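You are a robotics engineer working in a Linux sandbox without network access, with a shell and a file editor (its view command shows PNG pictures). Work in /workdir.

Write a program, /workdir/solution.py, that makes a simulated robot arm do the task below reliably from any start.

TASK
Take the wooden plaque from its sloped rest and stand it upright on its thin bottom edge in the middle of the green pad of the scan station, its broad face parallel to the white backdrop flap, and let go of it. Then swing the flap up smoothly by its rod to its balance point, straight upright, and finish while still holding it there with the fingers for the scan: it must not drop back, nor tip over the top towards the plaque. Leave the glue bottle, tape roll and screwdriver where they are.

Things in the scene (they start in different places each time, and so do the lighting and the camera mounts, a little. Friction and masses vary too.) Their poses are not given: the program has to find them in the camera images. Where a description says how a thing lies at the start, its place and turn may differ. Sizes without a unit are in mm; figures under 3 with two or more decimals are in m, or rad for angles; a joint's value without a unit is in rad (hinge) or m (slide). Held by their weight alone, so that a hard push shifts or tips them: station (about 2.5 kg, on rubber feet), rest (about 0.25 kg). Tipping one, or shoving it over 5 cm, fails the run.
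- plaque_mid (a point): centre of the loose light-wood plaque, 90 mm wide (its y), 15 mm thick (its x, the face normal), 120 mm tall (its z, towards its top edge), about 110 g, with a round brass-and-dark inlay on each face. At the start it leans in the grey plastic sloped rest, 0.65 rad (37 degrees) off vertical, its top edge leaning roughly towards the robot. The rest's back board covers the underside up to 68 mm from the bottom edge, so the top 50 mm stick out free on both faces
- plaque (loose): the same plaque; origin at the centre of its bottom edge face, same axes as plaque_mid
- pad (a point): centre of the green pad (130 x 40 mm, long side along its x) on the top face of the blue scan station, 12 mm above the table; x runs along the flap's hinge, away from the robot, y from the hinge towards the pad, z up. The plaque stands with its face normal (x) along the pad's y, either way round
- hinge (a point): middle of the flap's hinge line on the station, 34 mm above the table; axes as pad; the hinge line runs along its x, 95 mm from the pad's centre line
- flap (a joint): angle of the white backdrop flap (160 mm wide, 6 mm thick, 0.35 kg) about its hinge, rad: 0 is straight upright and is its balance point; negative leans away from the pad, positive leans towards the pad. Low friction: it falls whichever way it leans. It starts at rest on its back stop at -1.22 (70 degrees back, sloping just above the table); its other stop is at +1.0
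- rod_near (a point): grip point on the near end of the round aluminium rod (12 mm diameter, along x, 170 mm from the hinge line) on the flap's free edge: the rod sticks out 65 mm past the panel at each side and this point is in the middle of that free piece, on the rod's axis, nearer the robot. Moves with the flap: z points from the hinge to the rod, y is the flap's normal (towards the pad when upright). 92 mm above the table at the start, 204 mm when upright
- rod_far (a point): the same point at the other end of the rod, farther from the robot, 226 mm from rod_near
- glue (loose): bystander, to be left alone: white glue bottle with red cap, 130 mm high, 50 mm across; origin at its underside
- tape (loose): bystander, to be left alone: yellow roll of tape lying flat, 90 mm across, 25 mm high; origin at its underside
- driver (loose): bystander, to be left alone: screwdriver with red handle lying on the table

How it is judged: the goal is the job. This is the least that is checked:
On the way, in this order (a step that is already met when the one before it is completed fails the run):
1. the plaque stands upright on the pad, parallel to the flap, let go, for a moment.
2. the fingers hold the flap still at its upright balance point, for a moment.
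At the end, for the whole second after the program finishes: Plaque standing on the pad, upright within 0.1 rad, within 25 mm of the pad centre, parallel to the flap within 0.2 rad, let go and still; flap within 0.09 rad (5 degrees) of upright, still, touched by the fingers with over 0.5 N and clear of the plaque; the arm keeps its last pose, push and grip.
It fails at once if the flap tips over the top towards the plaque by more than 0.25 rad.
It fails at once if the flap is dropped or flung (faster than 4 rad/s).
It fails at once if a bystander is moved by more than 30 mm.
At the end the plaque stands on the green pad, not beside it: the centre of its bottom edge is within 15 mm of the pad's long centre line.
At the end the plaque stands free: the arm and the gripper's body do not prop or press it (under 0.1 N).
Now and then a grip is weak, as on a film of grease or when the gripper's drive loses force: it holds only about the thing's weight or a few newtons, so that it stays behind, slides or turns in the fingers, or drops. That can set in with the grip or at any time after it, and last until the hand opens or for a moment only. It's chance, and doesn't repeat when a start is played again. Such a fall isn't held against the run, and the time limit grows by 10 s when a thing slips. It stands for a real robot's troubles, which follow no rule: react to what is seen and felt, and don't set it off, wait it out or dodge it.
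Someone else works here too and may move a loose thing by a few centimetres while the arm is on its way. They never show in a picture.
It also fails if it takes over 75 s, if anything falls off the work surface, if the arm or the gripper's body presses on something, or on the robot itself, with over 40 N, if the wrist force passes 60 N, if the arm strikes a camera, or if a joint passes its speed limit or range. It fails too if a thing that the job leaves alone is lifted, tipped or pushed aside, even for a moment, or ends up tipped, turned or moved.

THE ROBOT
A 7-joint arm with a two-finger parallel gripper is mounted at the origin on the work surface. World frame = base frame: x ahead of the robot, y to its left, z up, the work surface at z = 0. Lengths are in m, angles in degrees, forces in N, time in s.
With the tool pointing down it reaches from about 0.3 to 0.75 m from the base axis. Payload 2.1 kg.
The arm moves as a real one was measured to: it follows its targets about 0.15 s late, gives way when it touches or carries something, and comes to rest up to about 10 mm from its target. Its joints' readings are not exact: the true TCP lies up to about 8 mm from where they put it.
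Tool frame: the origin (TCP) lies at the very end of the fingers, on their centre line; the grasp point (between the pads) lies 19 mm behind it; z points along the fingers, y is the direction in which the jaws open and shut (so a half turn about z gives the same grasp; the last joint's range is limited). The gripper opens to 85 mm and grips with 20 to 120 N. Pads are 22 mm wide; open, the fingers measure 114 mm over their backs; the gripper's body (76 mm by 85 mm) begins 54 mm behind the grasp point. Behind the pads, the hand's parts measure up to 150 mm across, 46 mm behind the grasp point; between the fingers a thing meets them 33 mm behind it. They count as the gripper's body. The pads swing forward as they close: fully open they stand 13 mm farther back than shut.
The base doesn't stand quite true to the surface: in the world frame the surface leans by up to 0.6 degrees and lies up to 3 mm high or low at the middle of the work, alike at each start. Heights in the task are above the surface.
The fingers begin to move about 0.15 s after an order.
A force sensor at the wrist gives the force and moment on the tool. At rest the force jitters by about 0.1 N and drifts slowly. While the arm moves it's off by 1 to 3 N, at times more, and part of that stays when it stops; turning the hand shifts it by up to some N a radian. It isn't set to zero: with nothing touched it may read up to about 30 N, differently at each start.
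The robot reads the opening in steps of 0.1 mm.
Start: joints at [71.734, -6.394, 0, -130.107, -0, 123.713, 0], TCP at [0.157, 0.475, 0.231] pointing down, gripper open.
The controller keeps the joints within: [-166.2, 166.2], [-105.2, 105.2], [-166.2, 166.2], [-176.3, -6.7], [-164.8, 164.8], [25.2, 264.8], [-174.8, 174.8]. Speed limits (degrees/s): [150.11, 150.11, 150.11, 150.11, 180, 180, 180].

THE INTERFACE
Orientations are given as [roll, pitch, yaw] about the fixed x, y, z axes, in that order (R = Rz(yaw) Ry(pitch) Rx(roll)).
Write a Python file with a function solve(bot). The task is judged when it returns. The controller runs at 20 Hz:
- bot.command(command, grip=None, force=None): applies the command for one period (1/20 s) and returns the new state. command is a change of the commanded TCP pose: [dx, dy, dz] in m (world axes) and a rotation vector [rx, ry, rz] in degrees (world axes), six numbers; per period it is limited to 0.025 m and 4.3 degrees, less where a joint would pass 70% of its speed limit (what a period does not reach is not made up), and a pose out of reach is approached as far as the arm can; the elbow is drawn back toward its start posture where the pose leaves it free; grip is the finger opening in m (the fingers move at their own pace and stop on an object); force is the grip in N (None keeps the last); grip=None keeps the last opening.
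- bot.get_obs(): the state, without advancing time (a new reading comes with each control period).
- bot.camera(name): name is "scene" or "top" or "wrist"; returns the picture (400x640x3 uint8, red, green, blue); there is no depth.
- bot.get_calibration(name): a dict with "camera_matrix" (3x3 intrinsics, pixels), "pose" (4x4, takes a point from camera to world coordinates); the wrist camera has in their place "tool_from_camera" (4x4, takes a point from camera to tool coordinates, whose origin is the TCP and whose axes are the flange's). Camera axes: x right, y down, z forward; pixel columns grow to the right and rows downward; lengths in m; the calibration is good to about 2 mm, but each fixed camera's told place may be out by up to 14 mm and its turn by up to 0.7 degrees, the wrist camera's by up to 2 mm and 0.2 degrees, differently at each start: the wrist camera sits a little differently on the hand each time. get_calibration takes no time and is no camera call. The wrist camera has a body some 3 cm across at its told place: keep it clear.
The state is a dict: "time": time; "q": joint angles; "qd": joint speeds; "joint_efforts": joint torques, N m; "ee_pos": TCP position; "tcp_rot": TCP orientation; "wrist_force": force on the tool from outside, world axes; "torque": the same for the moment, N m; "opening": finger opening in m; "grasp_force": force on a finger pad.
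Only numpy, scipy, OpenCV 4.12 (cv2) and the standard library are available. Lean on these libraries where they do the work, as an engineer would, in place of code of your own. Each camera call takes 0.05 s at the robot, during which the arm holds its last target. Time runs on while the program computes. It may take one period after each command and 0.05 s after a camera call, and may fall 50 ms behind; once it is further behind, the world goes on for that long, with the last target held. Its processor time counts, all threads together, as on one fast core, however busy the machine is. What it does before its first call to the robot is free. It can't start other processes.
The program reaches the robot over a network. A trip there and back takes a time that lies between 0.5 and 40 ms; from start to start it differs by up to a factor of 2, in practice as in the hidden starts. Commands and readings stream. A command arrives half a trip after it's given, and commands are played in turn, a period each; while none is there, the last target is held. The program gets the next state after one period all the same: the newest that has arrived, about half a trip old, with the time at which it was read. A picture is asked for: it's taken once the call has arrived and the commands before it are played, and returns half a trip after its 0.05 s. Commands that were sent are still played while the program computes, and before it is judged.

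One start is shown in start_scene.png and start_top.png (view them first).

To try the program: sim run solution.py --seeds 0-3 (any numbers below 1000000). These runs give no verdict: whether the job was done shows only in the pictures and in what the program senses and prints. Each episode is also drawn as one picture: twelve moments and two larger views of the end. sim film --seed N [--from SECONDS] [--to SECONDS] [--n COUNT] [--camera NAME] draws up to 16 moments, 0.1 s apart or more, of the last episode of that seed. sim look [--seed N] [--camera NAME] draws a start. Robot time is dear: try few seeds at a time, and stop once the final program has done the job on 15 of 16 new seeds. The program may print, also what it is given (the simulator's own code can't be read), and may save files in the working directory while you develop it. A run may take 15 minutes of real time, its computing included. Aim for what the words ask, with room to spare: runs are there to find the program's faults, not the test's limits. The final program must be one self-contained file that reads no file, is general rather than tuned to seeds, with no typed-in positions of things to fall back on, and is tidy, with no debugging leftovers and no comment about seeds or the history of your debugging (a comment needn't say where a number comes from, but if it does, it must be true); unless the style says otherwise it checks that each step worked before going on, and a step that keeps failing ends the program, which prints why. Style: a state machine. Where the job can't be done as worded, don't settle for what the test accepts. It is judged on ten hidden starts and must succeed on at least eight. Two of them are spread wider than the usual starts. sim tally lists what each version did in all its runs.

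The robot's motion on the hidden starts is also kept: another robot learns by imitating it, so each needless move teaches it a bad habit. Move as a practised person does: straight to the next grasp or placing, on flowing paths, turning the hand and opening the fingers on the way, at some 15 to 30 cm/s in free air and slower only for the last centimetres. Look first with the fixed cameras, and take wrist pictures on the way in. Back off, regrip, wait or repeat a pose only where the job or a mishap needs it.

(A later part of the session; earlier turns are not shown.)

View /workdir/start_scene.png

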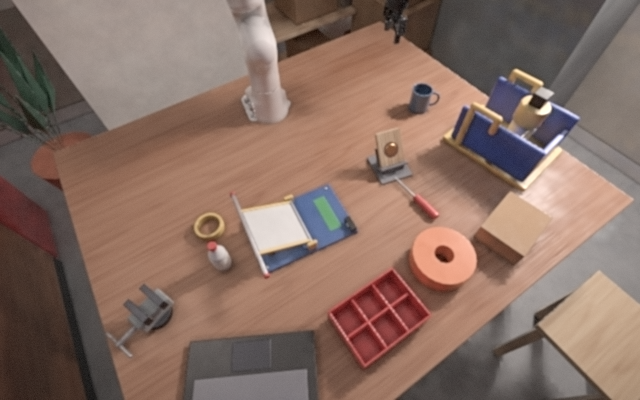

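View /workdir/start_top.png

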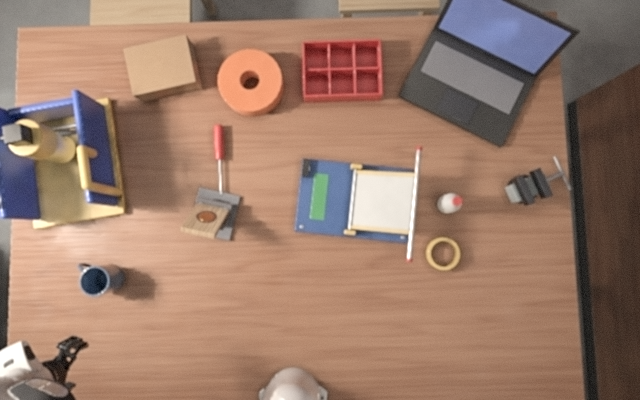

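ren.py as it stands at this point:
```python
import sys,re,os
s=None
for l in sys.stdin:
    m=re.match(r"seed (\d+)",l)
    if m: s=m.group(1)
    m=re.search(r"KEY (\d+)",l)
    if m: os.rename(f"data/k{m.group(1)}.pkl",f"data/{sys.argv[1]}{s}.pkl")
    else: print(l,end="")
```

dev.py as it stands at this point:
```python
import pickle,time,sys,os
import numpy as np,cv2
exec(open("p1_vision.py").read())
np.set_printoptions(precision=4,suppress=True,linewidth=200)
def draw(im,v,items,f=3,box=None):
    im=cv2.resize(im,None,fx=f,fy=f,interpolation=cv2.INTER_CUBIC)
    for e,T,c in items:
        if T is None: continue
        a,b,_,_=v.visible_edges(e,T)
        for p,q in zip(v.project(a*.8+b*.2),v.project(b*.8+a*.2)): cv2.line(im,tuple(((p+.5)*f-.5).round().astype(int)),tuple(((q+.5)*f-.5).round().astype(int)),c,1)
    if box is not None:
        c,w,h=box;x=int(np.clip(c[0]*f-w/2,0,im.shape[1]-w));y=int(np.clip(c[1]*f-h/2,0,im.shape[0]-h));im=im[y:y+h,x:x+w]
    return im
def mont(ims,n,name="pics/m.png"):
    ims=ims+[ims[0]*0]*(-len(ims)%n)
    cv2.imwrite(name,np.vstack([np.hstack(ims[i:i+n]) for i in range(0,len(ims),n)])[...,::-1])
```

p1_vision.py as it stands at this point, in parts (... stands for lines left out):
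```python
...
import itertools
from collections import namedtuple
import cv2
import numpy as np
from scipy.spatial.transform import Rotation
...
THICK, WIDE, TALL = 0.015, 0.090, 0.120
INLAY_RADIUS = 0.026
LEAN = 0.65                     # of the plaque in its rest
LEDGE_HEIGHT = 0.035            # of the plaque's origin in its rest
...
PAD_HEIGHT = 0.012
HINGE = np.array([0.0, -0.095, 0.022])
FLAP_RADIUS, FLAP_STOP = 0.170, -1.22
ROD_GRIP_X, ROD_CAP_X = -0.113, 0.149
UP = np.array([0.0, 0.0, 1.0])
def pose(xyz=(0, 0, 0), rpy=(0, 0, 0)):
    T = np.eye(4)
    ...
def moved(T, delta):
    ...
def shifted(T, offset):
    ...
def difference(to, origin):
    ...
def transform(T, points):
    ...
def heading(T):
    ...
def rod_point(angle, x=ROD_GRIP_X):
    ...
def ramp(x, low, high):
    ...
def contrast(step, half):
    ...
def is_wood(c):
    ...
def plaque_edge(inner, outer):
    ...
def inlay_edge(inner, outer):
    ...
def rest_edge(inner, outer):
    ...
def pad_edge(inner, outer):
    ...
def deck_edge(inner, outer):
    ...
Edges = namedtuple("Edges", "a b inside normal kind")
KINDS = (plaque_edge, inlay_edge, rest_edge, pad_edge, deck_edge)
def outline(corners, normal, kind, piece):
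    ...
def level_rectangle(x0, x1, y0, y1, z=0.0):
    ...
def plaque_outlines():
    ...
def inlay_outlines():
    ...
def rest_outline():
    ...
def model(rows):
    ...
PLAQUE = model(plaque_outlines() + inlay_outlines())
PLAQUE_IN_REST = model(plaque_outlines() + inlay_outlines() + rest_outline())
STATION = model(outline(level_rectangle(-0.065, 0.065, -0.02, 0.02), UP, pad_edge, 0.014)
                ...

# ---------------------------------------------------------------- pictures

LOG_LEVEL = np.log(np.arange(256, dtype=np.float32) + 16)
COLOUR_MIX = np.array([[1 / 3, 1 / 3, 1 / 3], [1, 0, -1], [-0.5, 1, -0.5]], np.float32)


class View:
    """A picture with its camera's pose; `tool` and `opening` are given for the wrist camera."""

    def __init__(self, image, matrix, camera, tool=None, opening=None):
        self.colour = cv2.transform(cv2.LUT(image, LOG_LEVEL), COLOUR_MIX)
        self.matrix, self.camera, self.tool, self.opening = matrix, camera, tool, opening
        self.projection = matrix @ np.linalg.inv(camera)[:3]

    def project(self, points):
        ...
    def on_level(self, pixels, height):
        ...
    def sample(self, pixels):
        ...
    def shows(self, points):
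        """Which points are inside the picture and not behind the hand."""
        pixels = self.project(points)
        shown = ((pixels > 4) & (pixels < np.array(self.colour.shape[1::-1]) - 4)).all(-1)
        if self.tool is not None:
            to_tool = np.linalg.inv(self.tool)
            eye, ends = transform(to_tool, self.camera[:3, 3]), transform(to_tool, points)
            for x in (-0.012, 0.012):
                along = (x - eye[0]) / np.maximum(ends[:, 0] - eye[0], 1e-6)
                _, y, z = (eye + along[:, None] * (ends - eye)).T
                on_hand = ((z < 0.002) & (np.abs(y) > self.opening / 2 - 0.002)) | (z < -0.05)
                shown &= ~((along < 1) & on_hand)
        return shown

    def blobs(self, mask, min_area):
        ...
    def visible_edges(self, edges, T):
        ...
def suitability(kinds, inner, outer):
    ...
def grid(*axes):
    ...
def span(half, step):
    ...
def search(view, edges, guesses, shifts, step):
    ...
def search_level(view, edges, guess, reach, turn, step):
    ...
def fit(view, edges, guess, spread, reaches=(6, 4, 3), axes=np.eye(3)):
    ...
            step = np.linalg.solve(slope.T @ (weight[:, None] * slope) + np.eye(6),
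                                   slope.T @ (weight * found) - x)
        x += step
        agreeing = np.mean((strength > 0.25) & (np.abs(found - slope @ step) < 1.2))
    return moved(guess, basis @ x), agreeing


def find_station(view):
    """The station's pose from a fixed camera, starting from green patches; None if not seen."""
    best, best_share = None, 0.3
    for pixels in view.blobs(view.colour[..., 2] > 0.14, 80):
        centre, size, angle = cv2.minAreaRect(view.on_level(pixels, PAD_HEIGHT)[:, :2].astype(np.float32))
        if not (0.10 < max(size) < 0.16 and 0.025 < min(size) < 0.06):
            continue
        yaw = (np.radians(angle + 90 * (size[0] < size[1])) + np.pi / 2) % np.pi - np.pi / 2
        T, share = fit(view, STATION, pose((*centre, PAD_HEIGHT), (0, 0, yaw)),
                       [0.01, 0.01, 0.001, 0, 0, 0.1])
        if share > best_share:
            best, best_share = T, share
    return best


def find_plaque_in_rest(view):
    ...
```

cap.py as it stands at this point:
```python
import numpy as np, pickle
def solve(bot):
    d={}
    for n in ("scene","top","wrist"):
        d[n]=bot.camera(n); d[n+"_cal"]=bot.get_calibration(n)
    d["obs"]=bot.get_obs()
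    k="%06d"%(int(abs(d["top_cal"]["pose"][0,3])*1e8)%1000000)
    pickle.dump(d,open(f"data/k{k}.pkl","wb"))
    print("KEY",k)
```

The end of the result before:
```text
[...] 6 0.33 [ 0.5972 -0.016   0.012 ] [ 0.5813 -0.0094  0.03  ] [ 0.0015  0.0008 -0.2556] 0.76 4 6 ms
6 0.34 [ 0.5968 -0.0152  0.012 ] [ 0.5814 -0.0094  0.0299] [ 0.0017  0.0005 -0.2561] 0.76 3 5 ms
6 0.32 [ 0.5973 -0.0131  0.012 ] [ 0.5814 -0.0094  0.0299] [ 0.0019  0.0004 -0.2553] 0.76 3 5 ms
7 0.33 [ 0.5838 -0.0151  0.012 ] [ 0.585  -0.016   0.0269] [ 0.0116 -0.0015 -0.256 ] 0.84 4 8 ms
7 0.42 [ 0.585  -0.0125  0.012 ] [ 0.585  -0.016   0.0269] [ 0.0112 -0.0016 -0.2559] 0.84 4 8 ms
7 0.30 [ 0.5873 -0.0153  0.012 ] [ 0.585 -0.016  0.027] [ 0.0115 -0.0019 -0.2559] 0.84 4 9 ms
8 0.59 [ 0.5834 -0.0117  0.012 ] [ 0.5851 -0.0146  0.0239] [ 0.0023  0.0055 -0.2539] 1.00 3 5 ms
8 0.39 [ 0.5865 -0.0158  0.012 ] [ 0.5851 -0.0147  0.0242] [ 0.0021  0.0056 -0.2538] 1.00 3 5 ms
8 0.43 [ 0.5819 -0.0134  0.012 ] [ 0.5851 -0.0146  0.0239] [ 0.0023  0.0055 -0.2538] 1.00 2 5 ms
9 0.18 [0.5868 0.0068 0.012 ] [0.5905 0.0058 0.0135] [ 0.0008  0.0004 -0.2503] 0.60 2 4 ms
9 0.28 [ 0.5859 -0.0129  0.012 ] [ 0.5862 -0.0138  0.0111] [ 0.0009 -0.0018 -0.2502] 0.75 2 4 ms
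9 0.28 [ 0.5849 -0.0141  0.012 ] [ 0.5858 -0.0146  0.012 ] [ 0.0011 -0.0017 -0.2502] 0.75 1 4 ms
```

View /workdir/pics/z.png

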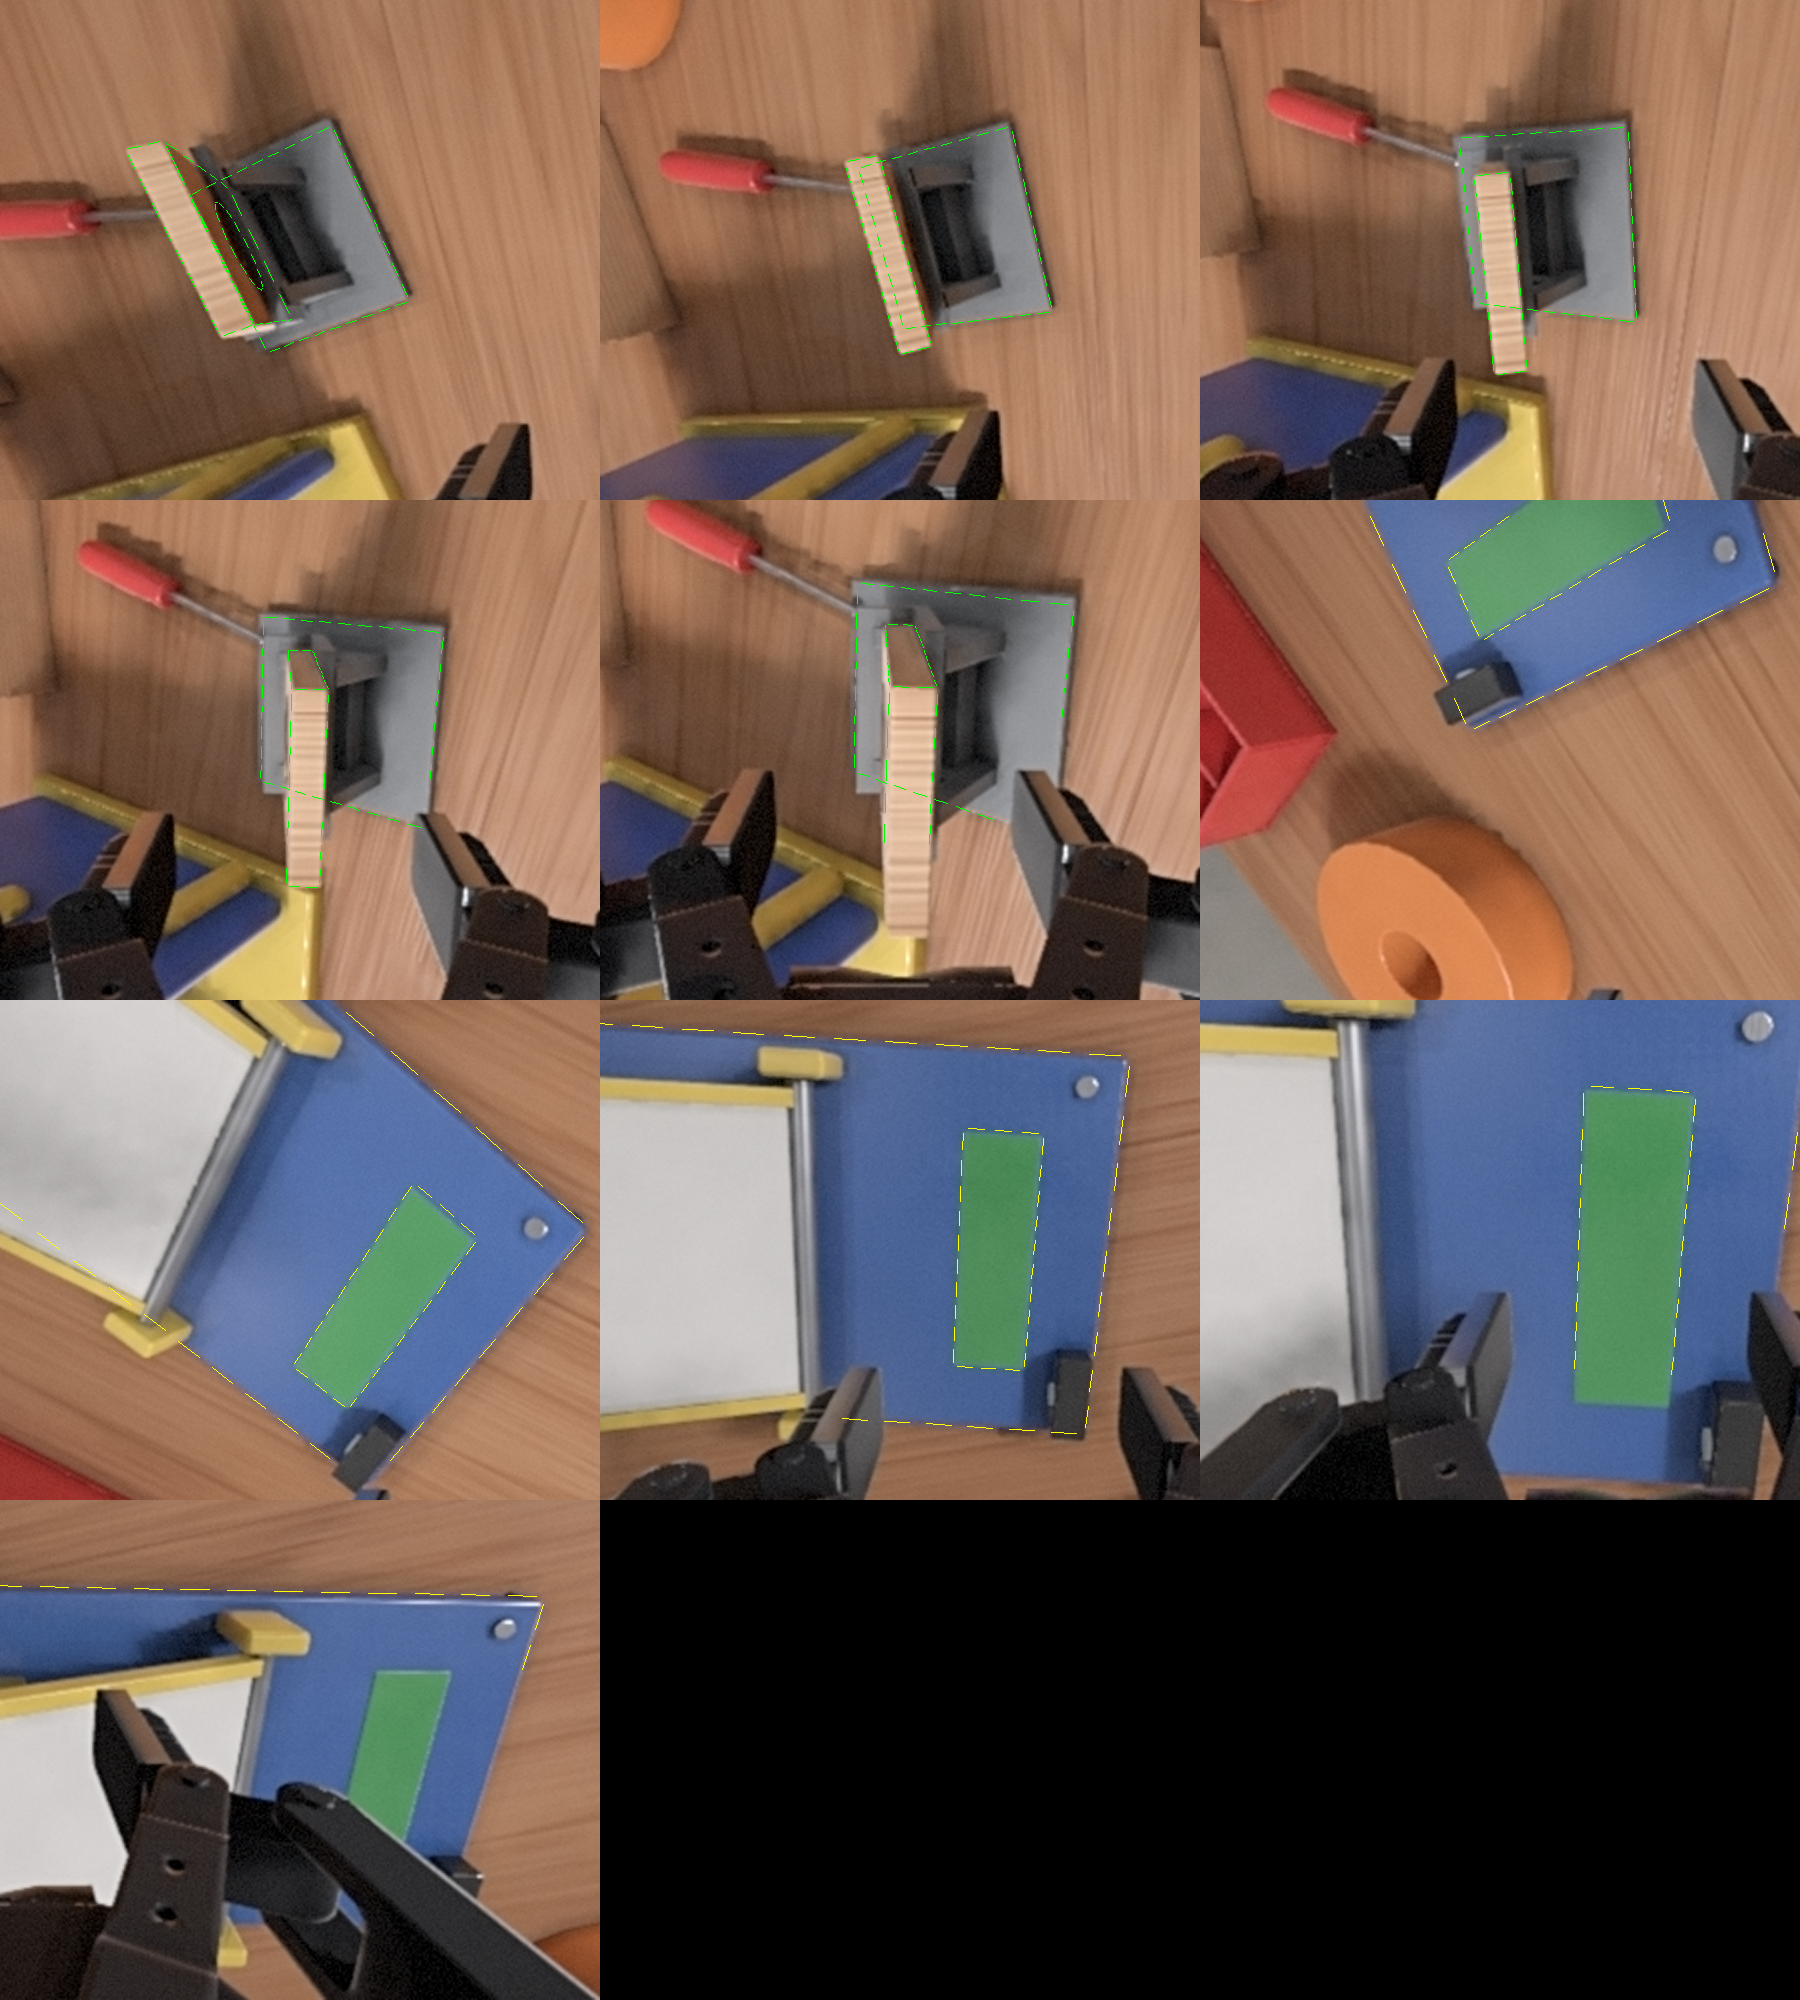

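```bash
cd /workdir; python3 - <<'E'
s=open("p1_vision.py").read()
a=s.index("def fit(");b=s.index("def find_station")
s=s[:a]+'''def find_edges(view, centre, along, normal, kinds, reach):
    """For each edge piece: pixels to the most suitable edge along its normal, and its strength."""
    across = np.arange(-reach - 2, reach + 2.1, 0.5)
    pixels = (centre[:, None, None] + across[:, None, None] * normal[:, None, None]
              + np.linspace(-0.35, 0.35, 5)[:, None] * along[:, None, None])
    profile = view.sample(pixels).mean(2)
    side = (profile[:, :-2] + profile[:, 1:-1] + profile[:, 2:]) / 3
    response, offsets = suitability(kinds, side[:, :-6], side[:, 6:]), across[4:-4]
    peak = offsets[(response * np.exp(-0.5 * (offsets / reach) ** 2)).argmax(1)]
    strength = (response * (np.abs(offsets - peak[:, None]) <= 1)).max(1)
    rgb = np.exp(profile @ np.linalg.inv(COLOUR_MIX).T)
    gradient = ((rgb[:, 2:] - rgb[:, :-2]) ** 2).sum(2) + 1e-6
    for _ in range(2):
        mass = gradient * np.exp(-0.5 * ((across[1:-1] - peak[:, None]) / 1.3) ** 2)
        peak = mass @ across[1:-1] / mass.sum(1)
    return peak, strength


def fit(view, edges, guess, spread, reaches=(6, 4, 3), axes=np.eye(3)):
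    """Pull a pose onto the picture's edges; returns it and the share of edge pieces that agree.

    `spread` is how far the guess may be out in each of the six freedoms, along and about
    `axes`; `reaches` is how many pixels to each side an edge is looked for, pass by pass.
    """
    basis = np.kron(np.eye(2), axes) * spread
    x, agreeing = np.zeros(6), 0.0
    for reach in reaches:
        T = moved(guess, basis @ x)
        a, b, normal, kinds = view.visible_edges(edges, T)
        if len(a) < 8:
            return guess, 0.0
        middle = (a + b) / 2
        centre = view.project(middle)
        found, strength = find_edges(view, centre, view.project(b) - view.project(a), normal, kinds, reach)
        nudges = 1e-3 * (basis.T[:, None, :3] + np.cross(basis.T[:, None, 3:], middle - T[:3, 3]))
        slope = ((view.project(middle + nudges) - centre) * normal).sum(2).T / 1e-3
        step = np.zeros(6)
        for scale in (reach, reach / 2, 1.0, 0.7):
            weight = 4 * ramp(strength, 0.15, 0.5) / (1 + ((found - slope @ step) / scale) ** 2) ** 2
            step = np.linalg.solve(slope.T @ (weight[:, None] * slope) + np.eye(6),
                                   slope.T @ (weight * found) - x)
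        x += step
        agreeing = np.mean((strength > 0.25) & (np.abs(found - slope @ step) < 1.2))
    return moved(guess, basis @ x), agreeing


'''+s[b:]
s=s.replace('''                on_hand = ((z < 0.002) & (np.abs(y) > self.opening / 2 - 0.002)) | (z < -0.05)
                shown &= ~((along < 1) & on_hand)''','''                front = np.interp(np.abs(y) - self.opening / 2, *HAND_OUTLINE)
                shown &= (along > 1) | (z > front)''')
s=s.replace('''

class View:''','''
# How far forward (tool z) the hand reaches, by distance outward from a pad's face.
HAND_OUTLINE = ((0.0, 0.001, 0.012, 0.022, 0.06), (-0.075, 0.002, 0.002, -0.03, -0.05))


class View:''')
open("p1_vision.py","w").write(s)
E
python3 t7.py | awk 'NR%3==0'
cat > p2_arm.py <<'E'


def find_rod_cap(view, expected):
    """The red cap on the rod's end nearest to where it is expected, at that height; or None."""
    caps = [view.on_level(pixels.mean(0), expected[2]) for pixels in view.blobs(view.colour[..., 2] < -0.2, 25)]
    cap = min(caps, key=lambda point: np.linalg.norm(point - expected), default=None)
    return cap if cap is not None and np.linalg.norm(cap - expected) < 0.025 else None


# ---------------------------------------------------------------- motion

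PERIOD = 0.05
LAG = 0.165                     # by which the arm follows its commands
SPEED, TURN_RATE = 0.30, 1.5    # peaks in free air
TRIM_LIMIT = np.array([0.015] * 3 + [0.09] * 3)

# `path` maps a pose and a share of the stroke to the pose that far along.
Stroke = namedtuple("Stroke", "start duration path")


def minimum_jerk(phase):
    s = min(max(phase, 0.0), 1.0)
    return s ** 3 * (10 - 15 * s + 6 * s * s)


def pose_at(history, time):
    """Interpolate in a list of (time, pose), oldest first."""
    later = history[-1]
    for earlier in reversed(history):
        if earlier[0] <= time:
            share = min((time - earlier[0]) / max(later[0] - earlier[0], 1e-6), 1)
            return moved(earlier[1], share * difference(later[1], earlier[1]))
        later = earlier
    return later[1]


class Arm:
    """Plays overlapping strokes, and trims out the offset by which the arm misses its commands."""

    def __init__(self, bot):
        self.bot = bot
        self.calibration = {name: bot.get_calibration(name) for name in ("scene", "top", "wrist")}
        self.readings, self.strokes = [], []
        self.take_reading(bot.get_obs())
        self.base = self.goal = self.sent = self.tool
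        self.commands = [(self.state["time"], self.sent)]
        self.clock, self.stride = 0.0, PERIOD
        self.trim = np.zeros(6)
        self.trimmed = np.eye(6)        # projects onto the directions in which the hand is free
        self.opening = self.force = None

    def take_reading(self, state):
        self.state = state
        self.tool = pose(state["ee_pos"], np.radians(state["tcp_rot"]))
        self.readings = self.readings[-20:] + [(state["time"], self.tool)]

    def reference(self):
        T = self.base
        for stroke in self.strokes:
            T = stroke.path(T, minimum_jerk((self.clock - stroke.start) / stroke.duration))
        return T

    def follow(self, path, duration, delay=0.0):
        self.strokes.append(Stroke(self.clock + delay, duration, path))
        self.goal = path(self.goal, 1.0)

    def go(self, goal, duration=None, delay=0.0, pivot=np.eye(4)):
        """Add a straight stroke of the `pivot` frame that takes the tool to `goal`; returns its duration."""
        delta, unpivot = difference(goal @ pivot, self.goal @ pivot), np.linalg.inv(pivot)
        if duration is None:
            duration = max(0.4, 1.875 * np.linalg.norm(delta[:3]) / SPEED,
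                           1.875 * np.linalg.norm(delta[3:]) / TURN_RATE)
        self.follow(lambda T, share: moved(T @ pivot, share * delta) @ unpivot, duration, delay)
        return duration

    def halt(self, at=None):
        """Drop what is left of the strokes."""
        self.base = self.goal = self.reference() if at is None else at
        self.strokes = []

    def remaining(self):
        return max((s.start + s.duration - self.clock for s in self.strokes), default=0.0)

    def grip(self, opening, force=None):
        self.opening, self.force = opening, force

    def tick(self):
        self.clock += self.stride
        self.stride = PERIOD
        while self.strokes and self.strokes[0].start + self.strokes[0].duration <= self.clock:
            self.base = self.strokes.pop(0).path(self.base, 1.0)
        step = difference(moved(self.reference(), self.trim), self.sent)
        step /= max(1, np.linalg.norm(step[:3]) / 0.024, np.linalg.norm(step[3:]) / 0.073)
        self.sent = moved(self.sent, step)
        self.take_reading(self.bot.command(np.r_[step[:3], np.degrees(step[3:])], self.opening, self.force))
        self.commands = self.commands[-20:] + [(self.state["time"], self.sent)]
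        miss = difference(pose_at(self.commands, self.state["time"] - LAG), self.tool)
        self.trim = np.clip(self.trim + 0.2 * self.trimmed @ (miss - self.trim), -TRIM_LIMIT, TRIM_LIMIT)

    def run(self, seconds):
        end = self.clock + seconds
        while self.clock < end - 1e-6:
            self.tick()

    def settle(self, within, patience):
        """Finish the strokes, then wait for the hand to come near its goal."""
        self.run(self.remaining())
        end = self.clock + patience
        while self.clock < end:
            error = difference(self.goal, self.tool)
            if np.linalg.norm(error[:3]) < within and np.linalg.norm(error[3:]) < 10 * within:
                break
            self.tick()

    def view(self, name="wrist"):
        """Take a picture; the ticks around it are longer, to bridge the time for which it holds the arm."""
        if self.strokes:
            self.stride = 1.5 * PERIOD
            self.tick()
            self.stride = 1.5 * PERIOD
        image, calibration = self.bot.camera(name), self.calibration[name]
        self.take_reading(self.bot.get_obs())
        if name != "wrist":
            return View(image, calibration["camera_matrix"], calibration["pose"])
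        tool = pose_at(self.readings, self.state["time"] - PERIOD)
        return View(image, calibration["camera_matrix"], tool @ calibration["tool_from_camera"],
                    tool, self.state["opening"])
E
cat > p3_job.py <<'E'


# ---------------------------------------------------------------- the job

GRASP_DEPTH = 0.043
PLAQUE_GRASP = pose((0, 0, TALL - GRASP_DEPTH), (np.pi, 0, np.pi / 2))
ROD_DEPTH = 0.022


class Job:
    def __init__(self, bot):
        self.arm = Arm(bot)

    def survey(self):
        top = self.arm.view("top")
        self.station = find_station(top)
        self.plaque = find_plaque_in_rest(top)
        return self.reach_plaque

    def sight_plaque(self):
        view = self.arm.view()
        sc, guess = search_level(view, PLAQUE_IN_REST, self.plaque, 0.056, 0.13, 0.008)
        T, share = fit(view, PLAQUE, guess, [0.005, 0.005, 0.006, 0.015, 0.015, 0.05])
        LOG("plaque", view, PLAQUE, T, sc, share)
        if share > 0.5:
            self.plaque = T
        return share > 0.5

    def reach_plaque(self):
        arm = self.arm
        back = pose((0, 0, -GRASP_DEPTH - 0.05))
        arm.grip(0.05)
        arm.run(0.55 * arm.go(self.plaque @ PLAQUE_GRASP @ back))
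        while arm.remaining() > 0.65:
            self.sight_plaque()
            arm.go(self.plaque @ PLAQUE_GRASP @ back, arm.remaining())
            arm.run(0.2)
        arm.go(self.plaque @ PLAQUE_GRASP, 1.2)
        arm.run(0.45)
        self.sight_plaque()
        arm.go(self.plaque @ PLAQUE_GRASP, 0.5)
        arm.settle(0.002, 0.5)
        return self.grip_plaque

    def close(self, force):
        arm = self.arm
        arm.grip(0.0, force)
        arm.run(0.2)
        for _ in range(25):
            before = arm.state["opening"]
            arm.tick()
            if before - arm.state["opening"] < 0.0005 and before < 0.03:
                break
        return arm.state["opening"]

    def sight_held(self, view):
        T, share = fit(view, PLAQUE, view.tool @ self.held, [0.001, 0.005, 0.005, 0.05, 0.01, 0.01], (8, 4, 3), (view.tool @ self.held)[:3, :3])
        held = np.linalg.inv(view.tool) @ T
        LOG("held", view, PLAQUE, T, share, difference(held, np.linalg.inv(PLAQUE_GRASP)))
        if share > 0.5:
            self.held = held

    def sight_station(self, view, reach):
        sc, guess = search_level(view, STATION, self.station, reach, 0, 0.006)
        T, share = fit(view, STATION, guess, [0.005, 0.005, 0.006, 0.01, 0.01, 0.03], (8, 5, 3))
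        LOG("station", view, STATION, T, sc, share)
        if share > 0.3:
            self.station = pose(T[:3, 3], (0, 0, heading(T)))

    def grip_plaque(self):
        arm = self.arm
        arm.trimmed = np.zeros((6, 6))
        print("open", self.close(60))
        self.held = np.linalg.inv(PLAQUE_GRASP)
        self.sight_held(arm.view())
        return self.carry

    def over_pad(self, height):
        return self.station @ pose((0, 0, height), (0, 0, -np.pi / 2)) @ np.linalg.inv(self.held)

    def carry(self):
        arm = self.arm
        arm.trimmed = np.eye(6)
        arm.go(shifted(arm.goal, 0.065 * UP), 0.8)
        cruise = (arm.goal @ self.held)[2, 3] - self.station[2, 3]
        duration = arm.go(self.over_pad(cruise), delay=0.3, pivot=self.held)
        arm.go(self.over_pad(0.012), 1.1, delay=0.3 + duration - 0.7)
        while arm.remaining() > 0.4:
            arm.run(0.25)
            view = arm.view()
            self.sight_held(view)
            if arm.remaining() < 1.3:
                self.sight_station(view, 0.036)
                arm.go(self.over_pad(0.012), max(0.4, arm.remaining()))
        return self.set_down

    def set_down(self):
        arm = self.arm
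        arm.run(arm.remaining() - 0.25)
        arm.go(self.over_pad(-0.012), 1.4)
        arm.run(0.3)
        arm.trimmed = np.diag([1, 1, 0, 1, 1, 1])
        forces = []
        while arm.remaining() > 0:
            arm.tick()
            forces.append(arm.state["wrist_force"][2])
            if forces[-1] - np.median(forces) > 3:
                break
        print("contact at", (np.linalg.inv(self.station) @ arm.tool @ self.held)[:3, 3], np.round(forces, 1))
        arm.trimmed = np.zeros((6, 6))
        arm.halt(shifted(arm.reference(), UP * (arm.tool[2, 3] - arm.reference()[2, 3])))
        return self.release

    def release(self):
        arm = self.arm
        arm.grip(0.045, 20)
        for _ in range(20):
            arm.tick()
            if arm.state["opening"] > 0.028:
                break
        arm.trimmed = np.eye(6)
        return self.reach_rod

    def rod_grasp(self, angle, above=0.0):
        return self.station @ pose(rod_point(angle) + UP * (above - ROD_DEPTH), (np.pi, 0, 0))

    def reach_rod(self):
        arm = self.arm
        arm.go(shifted(arm.goal, 0.075 * UP), 0.7)
        above = arm.goal[2, 3] - self.rod_grasp(FLAP_STOP)[2, 3]
        duration = arm.go(self.rod_grasp(FLAP_STOP, above), delay=0.35)
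        arm.go(self.rod_grasp(FLAP_STOP), 1.1, delay=0.35 + duration - 0.6)
        arm.run(arm.remaining() - 0.9)
        for _ in range(2):
            view = arm.view()
            expected = transform(self.station, rod_point(FLAP_STOP, -ROD_CAP_X))
            cap = find_rod_cap(view, expected)
            LOG("cap", view, STATION, self.station, cap - expected)
            self.station = shifted(self.station, cap - expected)
            arm.go(self.rod_grasp(FLAP_STOP), max(0.4, arm.remaining()))
            arm.run(0.2)
        arm.settle(0.002, 0.5)
        arm.trimmed = np.zeros((6, 6))
        print("rod", self.close(25))
        return self.swing

    def swing(self):
        arm = self.arm
        R = self.station[:3, :3]
        arm.follow(lambda T, s: shifted(T, R @ (rod_point(FLAP_STOP * (1 - s)) - rod_point(FLAP_STOP))), 2.2)
        arm.run(2.6)
        old = self.station
        for _ in range(1):
            self.sight_station(arm.view(), 0.012)
        for S in (old, self.station):
            rod = transform(np.linalg.inv(S) @ arm.tool, [0, 0, -ROD_DEPTH]) - HINGE
            print("angle", np.arcsin(rod[1] / FLAP_RADIUS), rod)
        return None


def solve(bot):
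    job = Job(bot)
    state = job.survey
    while state:
        print("%.2f" % job.arm.state["time"], state.__name__, np.round(difference(job.arm.tool, job.arm.goal) * 1000, 1))
        state = state()
E
cat > rec.py <<'E'

import pickle
_L=[];_T=[];_I=[]
np.set_printoptions(precision=4,suppress=True,linewidth=200)
def LOG(tag,view,edges,T,*a):
    a_,b_,_,_=view.visible_edges(edges,T)
    _L.append((tag,len(_I)-1,view.project(a_),view.project(b_),T,a,_I[-1][2]["time"]))
class _Bot:
    def __init__(s,b): s.b=b; s.get_obs=b.get_obs; s.get_calibration=b.get_calibration
    def command(s,c,grip=None,force=None):
        o=s.b.command(c,grip,force);_T.append((np.array(c),grip,force,o));return o
    def camera(s,n):
        im=s.b.camera(n);_I.append((n,im,s.b.get_obs()));return im
_solve=solve
def solve(bot):
    b=_Bot(bot)
    try: _solve(b)
    except Exception:
        import traceback;print(traceback.format_exc())
    b.camera("top");b.camera("scene");b.camera("wrist")
    cal={n:bot.get_calibration(n) for n in ("top","scene","wrist")}
    k="%06d"%(int(abs(cal["top"]["pose"][0,3])*1e8)%1000000)
    pickle.dump((_L,_T,_I,cal),open(f"data/k{k}.pkl","wb"));print("KEY",k)
E
cat > go.sh <<'E'
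cat p1_vision.py p2_arm.py p3_job.py rec.py > devrun.py; sim run devrun.py --seeds $1 | python3 ren.py run
E
cat > show.py <<'E'
exec(open("dev.py").read())
L,T,I,cal=pickle.load(open(f"data/run{sys.argv[1]}.pkl","rb"))
t0,t1=(float(sys.argv[2]),float(sys.argv[3])) if len(sys.argv)>3 else (0,99)
ims={i:im.copy() for i,(n,im,o) in enumerate(I) if t0<=o["time"]<=t1}
for tag,i,a,b,X,ex,t in L:
    if i not in ims: continue
    print("%.2f"%t,tag,X[:3,3],Rotation.from_matrix(X[:3,:3]).as_euler("xyz"),*[np.round(e,4) for e in ex])
    for p,q in zip(a,b): cv2.line(ims[i],tuple((16*(.8*p+.2*q)).astype(int)),tuple((16*(.8*q+.2*p)).astype(int)),(0,255,255),1,cv2.LINE_AA,4)
for i in ims: cv2.putText(ims[i],"%.2f"%I[i][2]["time"],(110,25),0,.7,(255,255,255),2)
mont([im[:,100:540] for im in ims.values()],4)
E
cat > trace.py <<'E'
exec(open("dev.py").read())
np.set_printoptions(precision=1,suppress=True,linewidth=200)
L,T,I,cal=pickle.load(open(f"data/run{sys.argv[1]}.pkl","rb"))
t0,t1=float(sys.argv[2]),float(sys.argv[3]);k=int(sys.argv[4]) if len(sys.argv)>4 else 1
p=T[0][3]["ee_pos"].copy();f0=T[0][3]["wrist_force"];pp=T[0][3]
for j,(c,g,f,o) in enumerate(T):
    p=p+c[:3]
    if t0<=o["time"]<=t1 and j%k==0: print("%.2f"%o["time"],o["ee_pos"]*1e3,"cmd-",(p-o["ee_pos"])*1e3,"v %.0f"%(1e3*np.linalg.norm(o["ee_pos"]-pp["ee_pos"])/max(1e-3,o["time"]-pp["time"])),o["tcp_rot"],"F",o["wrist_force"]-f0,"op %.1f gf %.1f"%(o["opening"]*1e3,o["grasp_force"]))
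    pp=o
E
sh go.sh 0-1; python3 show.py 0
```

View /workdir/pics/m.png

```text
0 0.47 [0.5522 0.3439 0.035 ] [0.5474 0.3484 0.0384] [0.476  0.3379 0.1342] [-0.0067 -0.6456  0.1575] 0.63 24 5 ms
1 0.53 [0.5491 0.3493 0.035 ] [0.5444 0.3502 0.04  ] [0.4726 0.3394 0.1356] [-0.0034 -0.6498  0.1555] 1.00 17 4 ms
2 0.55 [0.545  0.3534 0.035 ] [0.5427 0.3526 0.0397] [0.4711 0.3403 0.1353] [ 0.009  -0.6498  0.1546] 1.00 18 4 ms
3 0.61 [0.5436 0.3555 0.035 ] [0.5427 0.3543 0.0396] [0.4707 0.3409 0.1346] [ 0.0184 -0.6567  0.1542] 0.93 22 5 ms
4 0.61 [0.5429 0.3528 0.035 ] [0.5424 0.3541 0.039 ] [0.4701 0.3407 0.1339] [ 0.0184 -0.659   0.1539] 0.89 20 5 ms
5 0.39 [ 0.5954 -0.0124  0.012 ] [ 0.579  -0.0045  0.0277] [-0.0014  0.0117 -0.2557] 0.82 2 4 ms
6 0.32 [ 0.5973 -0.0131  0.012 ] [ 0.5826 -0.0103  0.0275] [ 0.0024 -0.0019 -0.2559] 0.76 3 6 ms
7 0.28 [ 0.5873 -0.0153  0.012 ] [ 0.5855 -0.0162  0.0249] [ 0.0054 -0.0024 -0.2555] 0.76 4 7 ms
8 0.36 [ 0.5939 -0.0174  0.012 ] [ 0.5854 -0.0147  0.0232] [-0.0009  0.0001 -0.2538] 0.91 3 6 ms
9 0.35 [ 0.5849 -0.0141  0.012 ] [ 0.5881 -0.0163  0.0125] [-0.0004 -0.0052 -0.258 ] 0.69 2 4 ms
seed 0: ran (18.04 s, 0.07 s of it while the program computed)
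  peaks (forces smoothed over 0.04 s; joint_speed as a share of its limit): {'wrist_N': 9.43, 'joint_speed': 0.46}
  printed:
    0.00 survey [0. 0. 0. 0. 0. 0.]
    0.06 reach_plaque [ 0.   0.  -0.   0.1  0.   0. ]
    3.36 grip_plaque [ 3.5  5.9 -4.  13.9  3.9  5.7]
    open 0.014364
    3.92 carry [ 1.4  5.2 -2.  21.5  8.5  3.6]
    8.33 set_down [ 1.9  1.3 -1.9  7.3  0.1 -0. ]
    contact at [-0.0027 -0.0005 -0.0066] [-13.5 -13.5 -13.5 -13.2 -13.  -13.3 -13.3 -13.4 -13.6 -13.4 -13.6 -13.3 -13.1 -13.1 -13.5 -13.3 -13.3 -13.4 -13.7 -13.6 -13.6 -13.6]
    9.88 release [-3.   0.1  0.  -0.  -3.6  0.4]
    10.18 reach_rod [  3.6  -0.1   4.7  -0.8 -15.5  -0. ]
    rod 0.010906
    13.87 swing [  4.5  -1.8  -1.4  -3.8 -10.2  -0. ]
    angle -0.028639541251132643 [-0.1108 -0.0049  0.1712]
    angle -0.014606646644080772 [-0.1075 -0.0025  0.1738]
seed 1: ran (25.49 s, 0.12 s of it while the program computed)
  peaks (forces smoothed over 0.04 s; joint_speed as a share of its limit): {'wrist_N': 59.38, 'joint_speed': 0.51}
  printed:
    0.00 survey [0. 0. 0. 0. 0. 0.]
    0.06 reach_plaque [-0.  0.  0.  0. -0.  0.]
    3.41 grip_plaque [ 3.8  5.6 -4.8  8.3  9.3  5.7]
    open 0.021014
    3.92 carry [-0.4  1.5 -2.4  2.9  3.6  3. ]
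    16.66 set_down [ 1.4  4.5 38.6 -2.6  5.7  0.1]
    contact at [0.0018 0.0039 0.0504] [47.5 47.9 48.4 49.  49.8 51.4 53.3]
    17.46 release [ 1.3  4.3  0.  -2.1  5.6 -0.5]
    17.71 reach_rod [-4.1 -1.4 -3.7 -9.7 17.3 -0.9]
    rod 0.011039
    21.34 swing [ 2.4  2.8  0.  10.1 -6.7  2.9]
    angle -0.045152542409918645 [-0.1117 -0.0077  0.1732]
    angle -0.029032732587447787 [-0.1086 -0.0049  0.1739]
seed 0 drawn, picture: /workdir/pics/film_25_0.png
seed 1 drawn, picture: /workdir/pics/film_25_1.png
2 run
1.39 plaque [0.5453 0.3501 0.0389] [-0.0075 -0.6499  0.1583] 0.4871 0.6667
2.16 plaque [0.5417 0.3566 0.038 ] [ 0.0346 -0.6566  0.1581] 0.6948 1.0
3.92 held [0.5415 0.3562 0.0373] [ 0.0454 -0.6534  0.1413] 0.9444 [-0.0066 -0.0007 -0.0028 -0.0018 -0.0192  0.0026]
4.29 held [0.5405 0.3557 0.0396] [ 0.0409 -0.6501  0.1482] 0.9444 [-0.0069 -0.0009 -0.0037 -0.0005 -0.0206  0.0015]
4.66 held [0.5468 0.3559 0.0861] [ 0.0229 -0.6574  0.1451] 0.9167 [-0.0092 -0.001  -0.0014  0.0021 -0.0414 -0.0061]
5.03 held [0.5428 0.3175 0.1063] [ 0.0282 -0.6296  0.0136] 0.8889 [-0.01   -0.0008 -0.0018 -0.0015 -0.044  -0.0046]
5.39 held [0.5553 0.26   0.1013] [ 0.1234 -0.53   -0.3497] 0.9444 [-0.0085 -0.0011 -0.0004  0.0012 -0.0345 -0.0005]
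5.76 held [0.5603 0.1852 0.1034] [ 0.1825 -0.3799 -0.7613] 0.9444 [-0.0077 -0.0012 -0.0011  0.0017 -0.027  -0.0008]
6.12 held [0.5649 0.1107 0.1098] [ 0.1812 -0.2221 -1.147 ] 0.8571 [-0.0065 -0.0007 -0.0028 -0.0024 -0.0124 -0.0006]
6.12 station [ 0.5822 -0.0087  0.0286] [-0.0014  0.0052 -0.2604] 0.2731 0.8039
6.49 held [0.5726 0.0405 0.1048] [ 0.0857 -0.0823 -1.522 ] 0.7838 [-0.0086 -0.0011 -0.0005 -0.0038 -0.0311 -0.0123]
6.49 station [ 0.5848 -0.0137  0.0264] [ 0.0004  0.0031 -0.2561] 0.3945 0.6719
6.87 held [ 0.5836 -0.0066  0.0806] [-0.0102 -0.002  -1.8271] 0.8889 [-0.0079 -0.0014  0.0003  0.0007 -0.0268 -0.0049]
6.87 station [ 0.5854 -0.0153  0.0239] [ 0.0054  0.0001 -0.2575] 0.3582 0.5763
7.23 held [ 0.5792 -0.0076  0.049 ] [-0.0407 -0.0049 -1.8674] 0.9167 [-0.0079 -0.0013 -0.0007  0.0011 -0.0253 -0.0023]
7.23 station [ 0.5859 -0.0152  0.0245] [-0.0026  0.0024 -0.2545] 0.4477 0.6444
7.60 held [ 0.5862 -0.0123  0.0366] [-0.0121  0.0031 -1.8621] 0.8919 [-0.0078 -0.0013 -0.0016  0.0015 -0.023  -0.0026]
7.60 station [ 0.5861 -0.0149  0.0242] [-0.0039  0.0021 -0.2544] 0.4986 0.6905
7.97 held [ 0.5886 -0.012   0.0354] [-0.0034  0.0103 -1.839 ] 0.8649 [-0.0077 -0.0013 -0.0018  0.0016 -0.0226 -0.0021]
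7.97 station [ 0.586  -0.0148  0.024 ] [-0.003   0.0016 -0.2541] 0.5116 0.7073
8.33 held [ 0.5881 -0.0127  0.0344] [-0.002   0.0085 -1.8269] 0.8649 [-0.0078 -0.0013 -0.002   0.0017 -0.0222 -0.0031]
8.33 station [ 0.5861 -0.0149  0.0242] [-0.0035  0.0021 -0.254 ] 0.5088 0.7561
12.05 cap [ 0.5861 -0.0149  0.0242] [ 0.     0.    -0.254] [ 0.0015 -0.0032  0.    ]
12.37 cap [ 0.5876 -0.0181  0.0242] [ 0.     0.    -0.254] [-0.0003 -0.0001  0.    ]
16.53 station [ 0.5834 -0.0196  0.0216] [-0.0053 -0.0032 -0.2538] 0.4576 0.8
```

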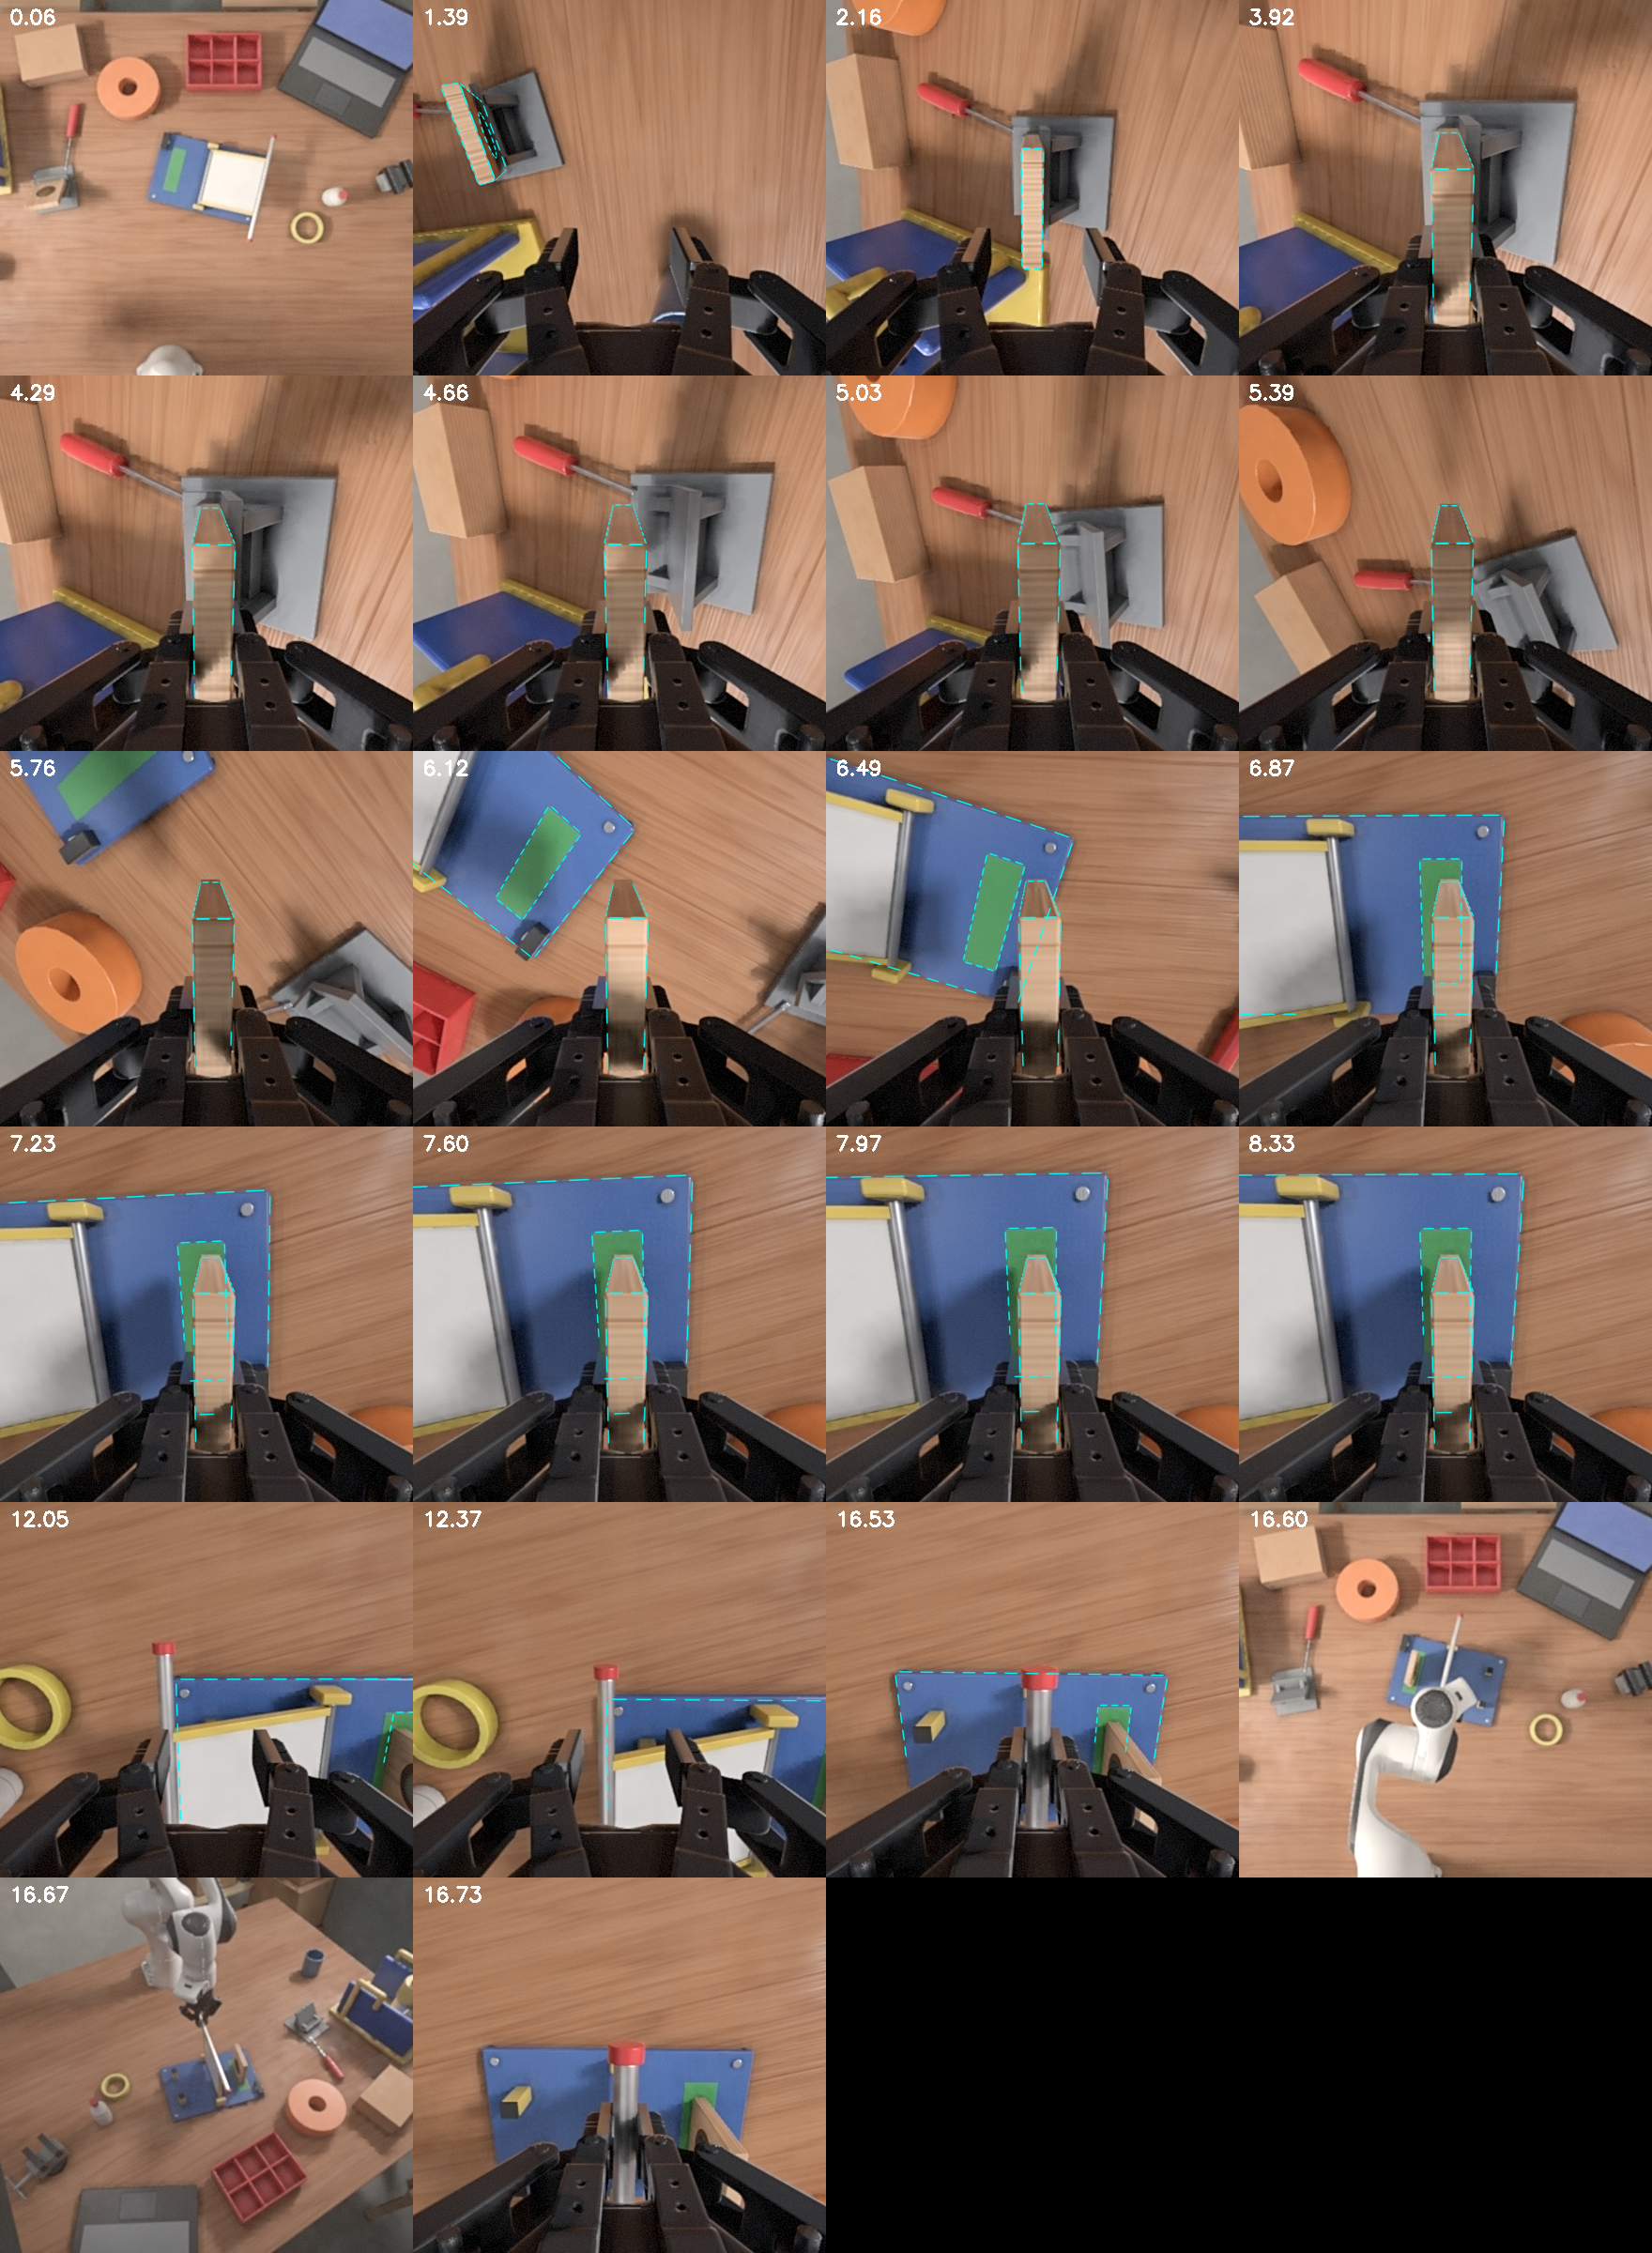

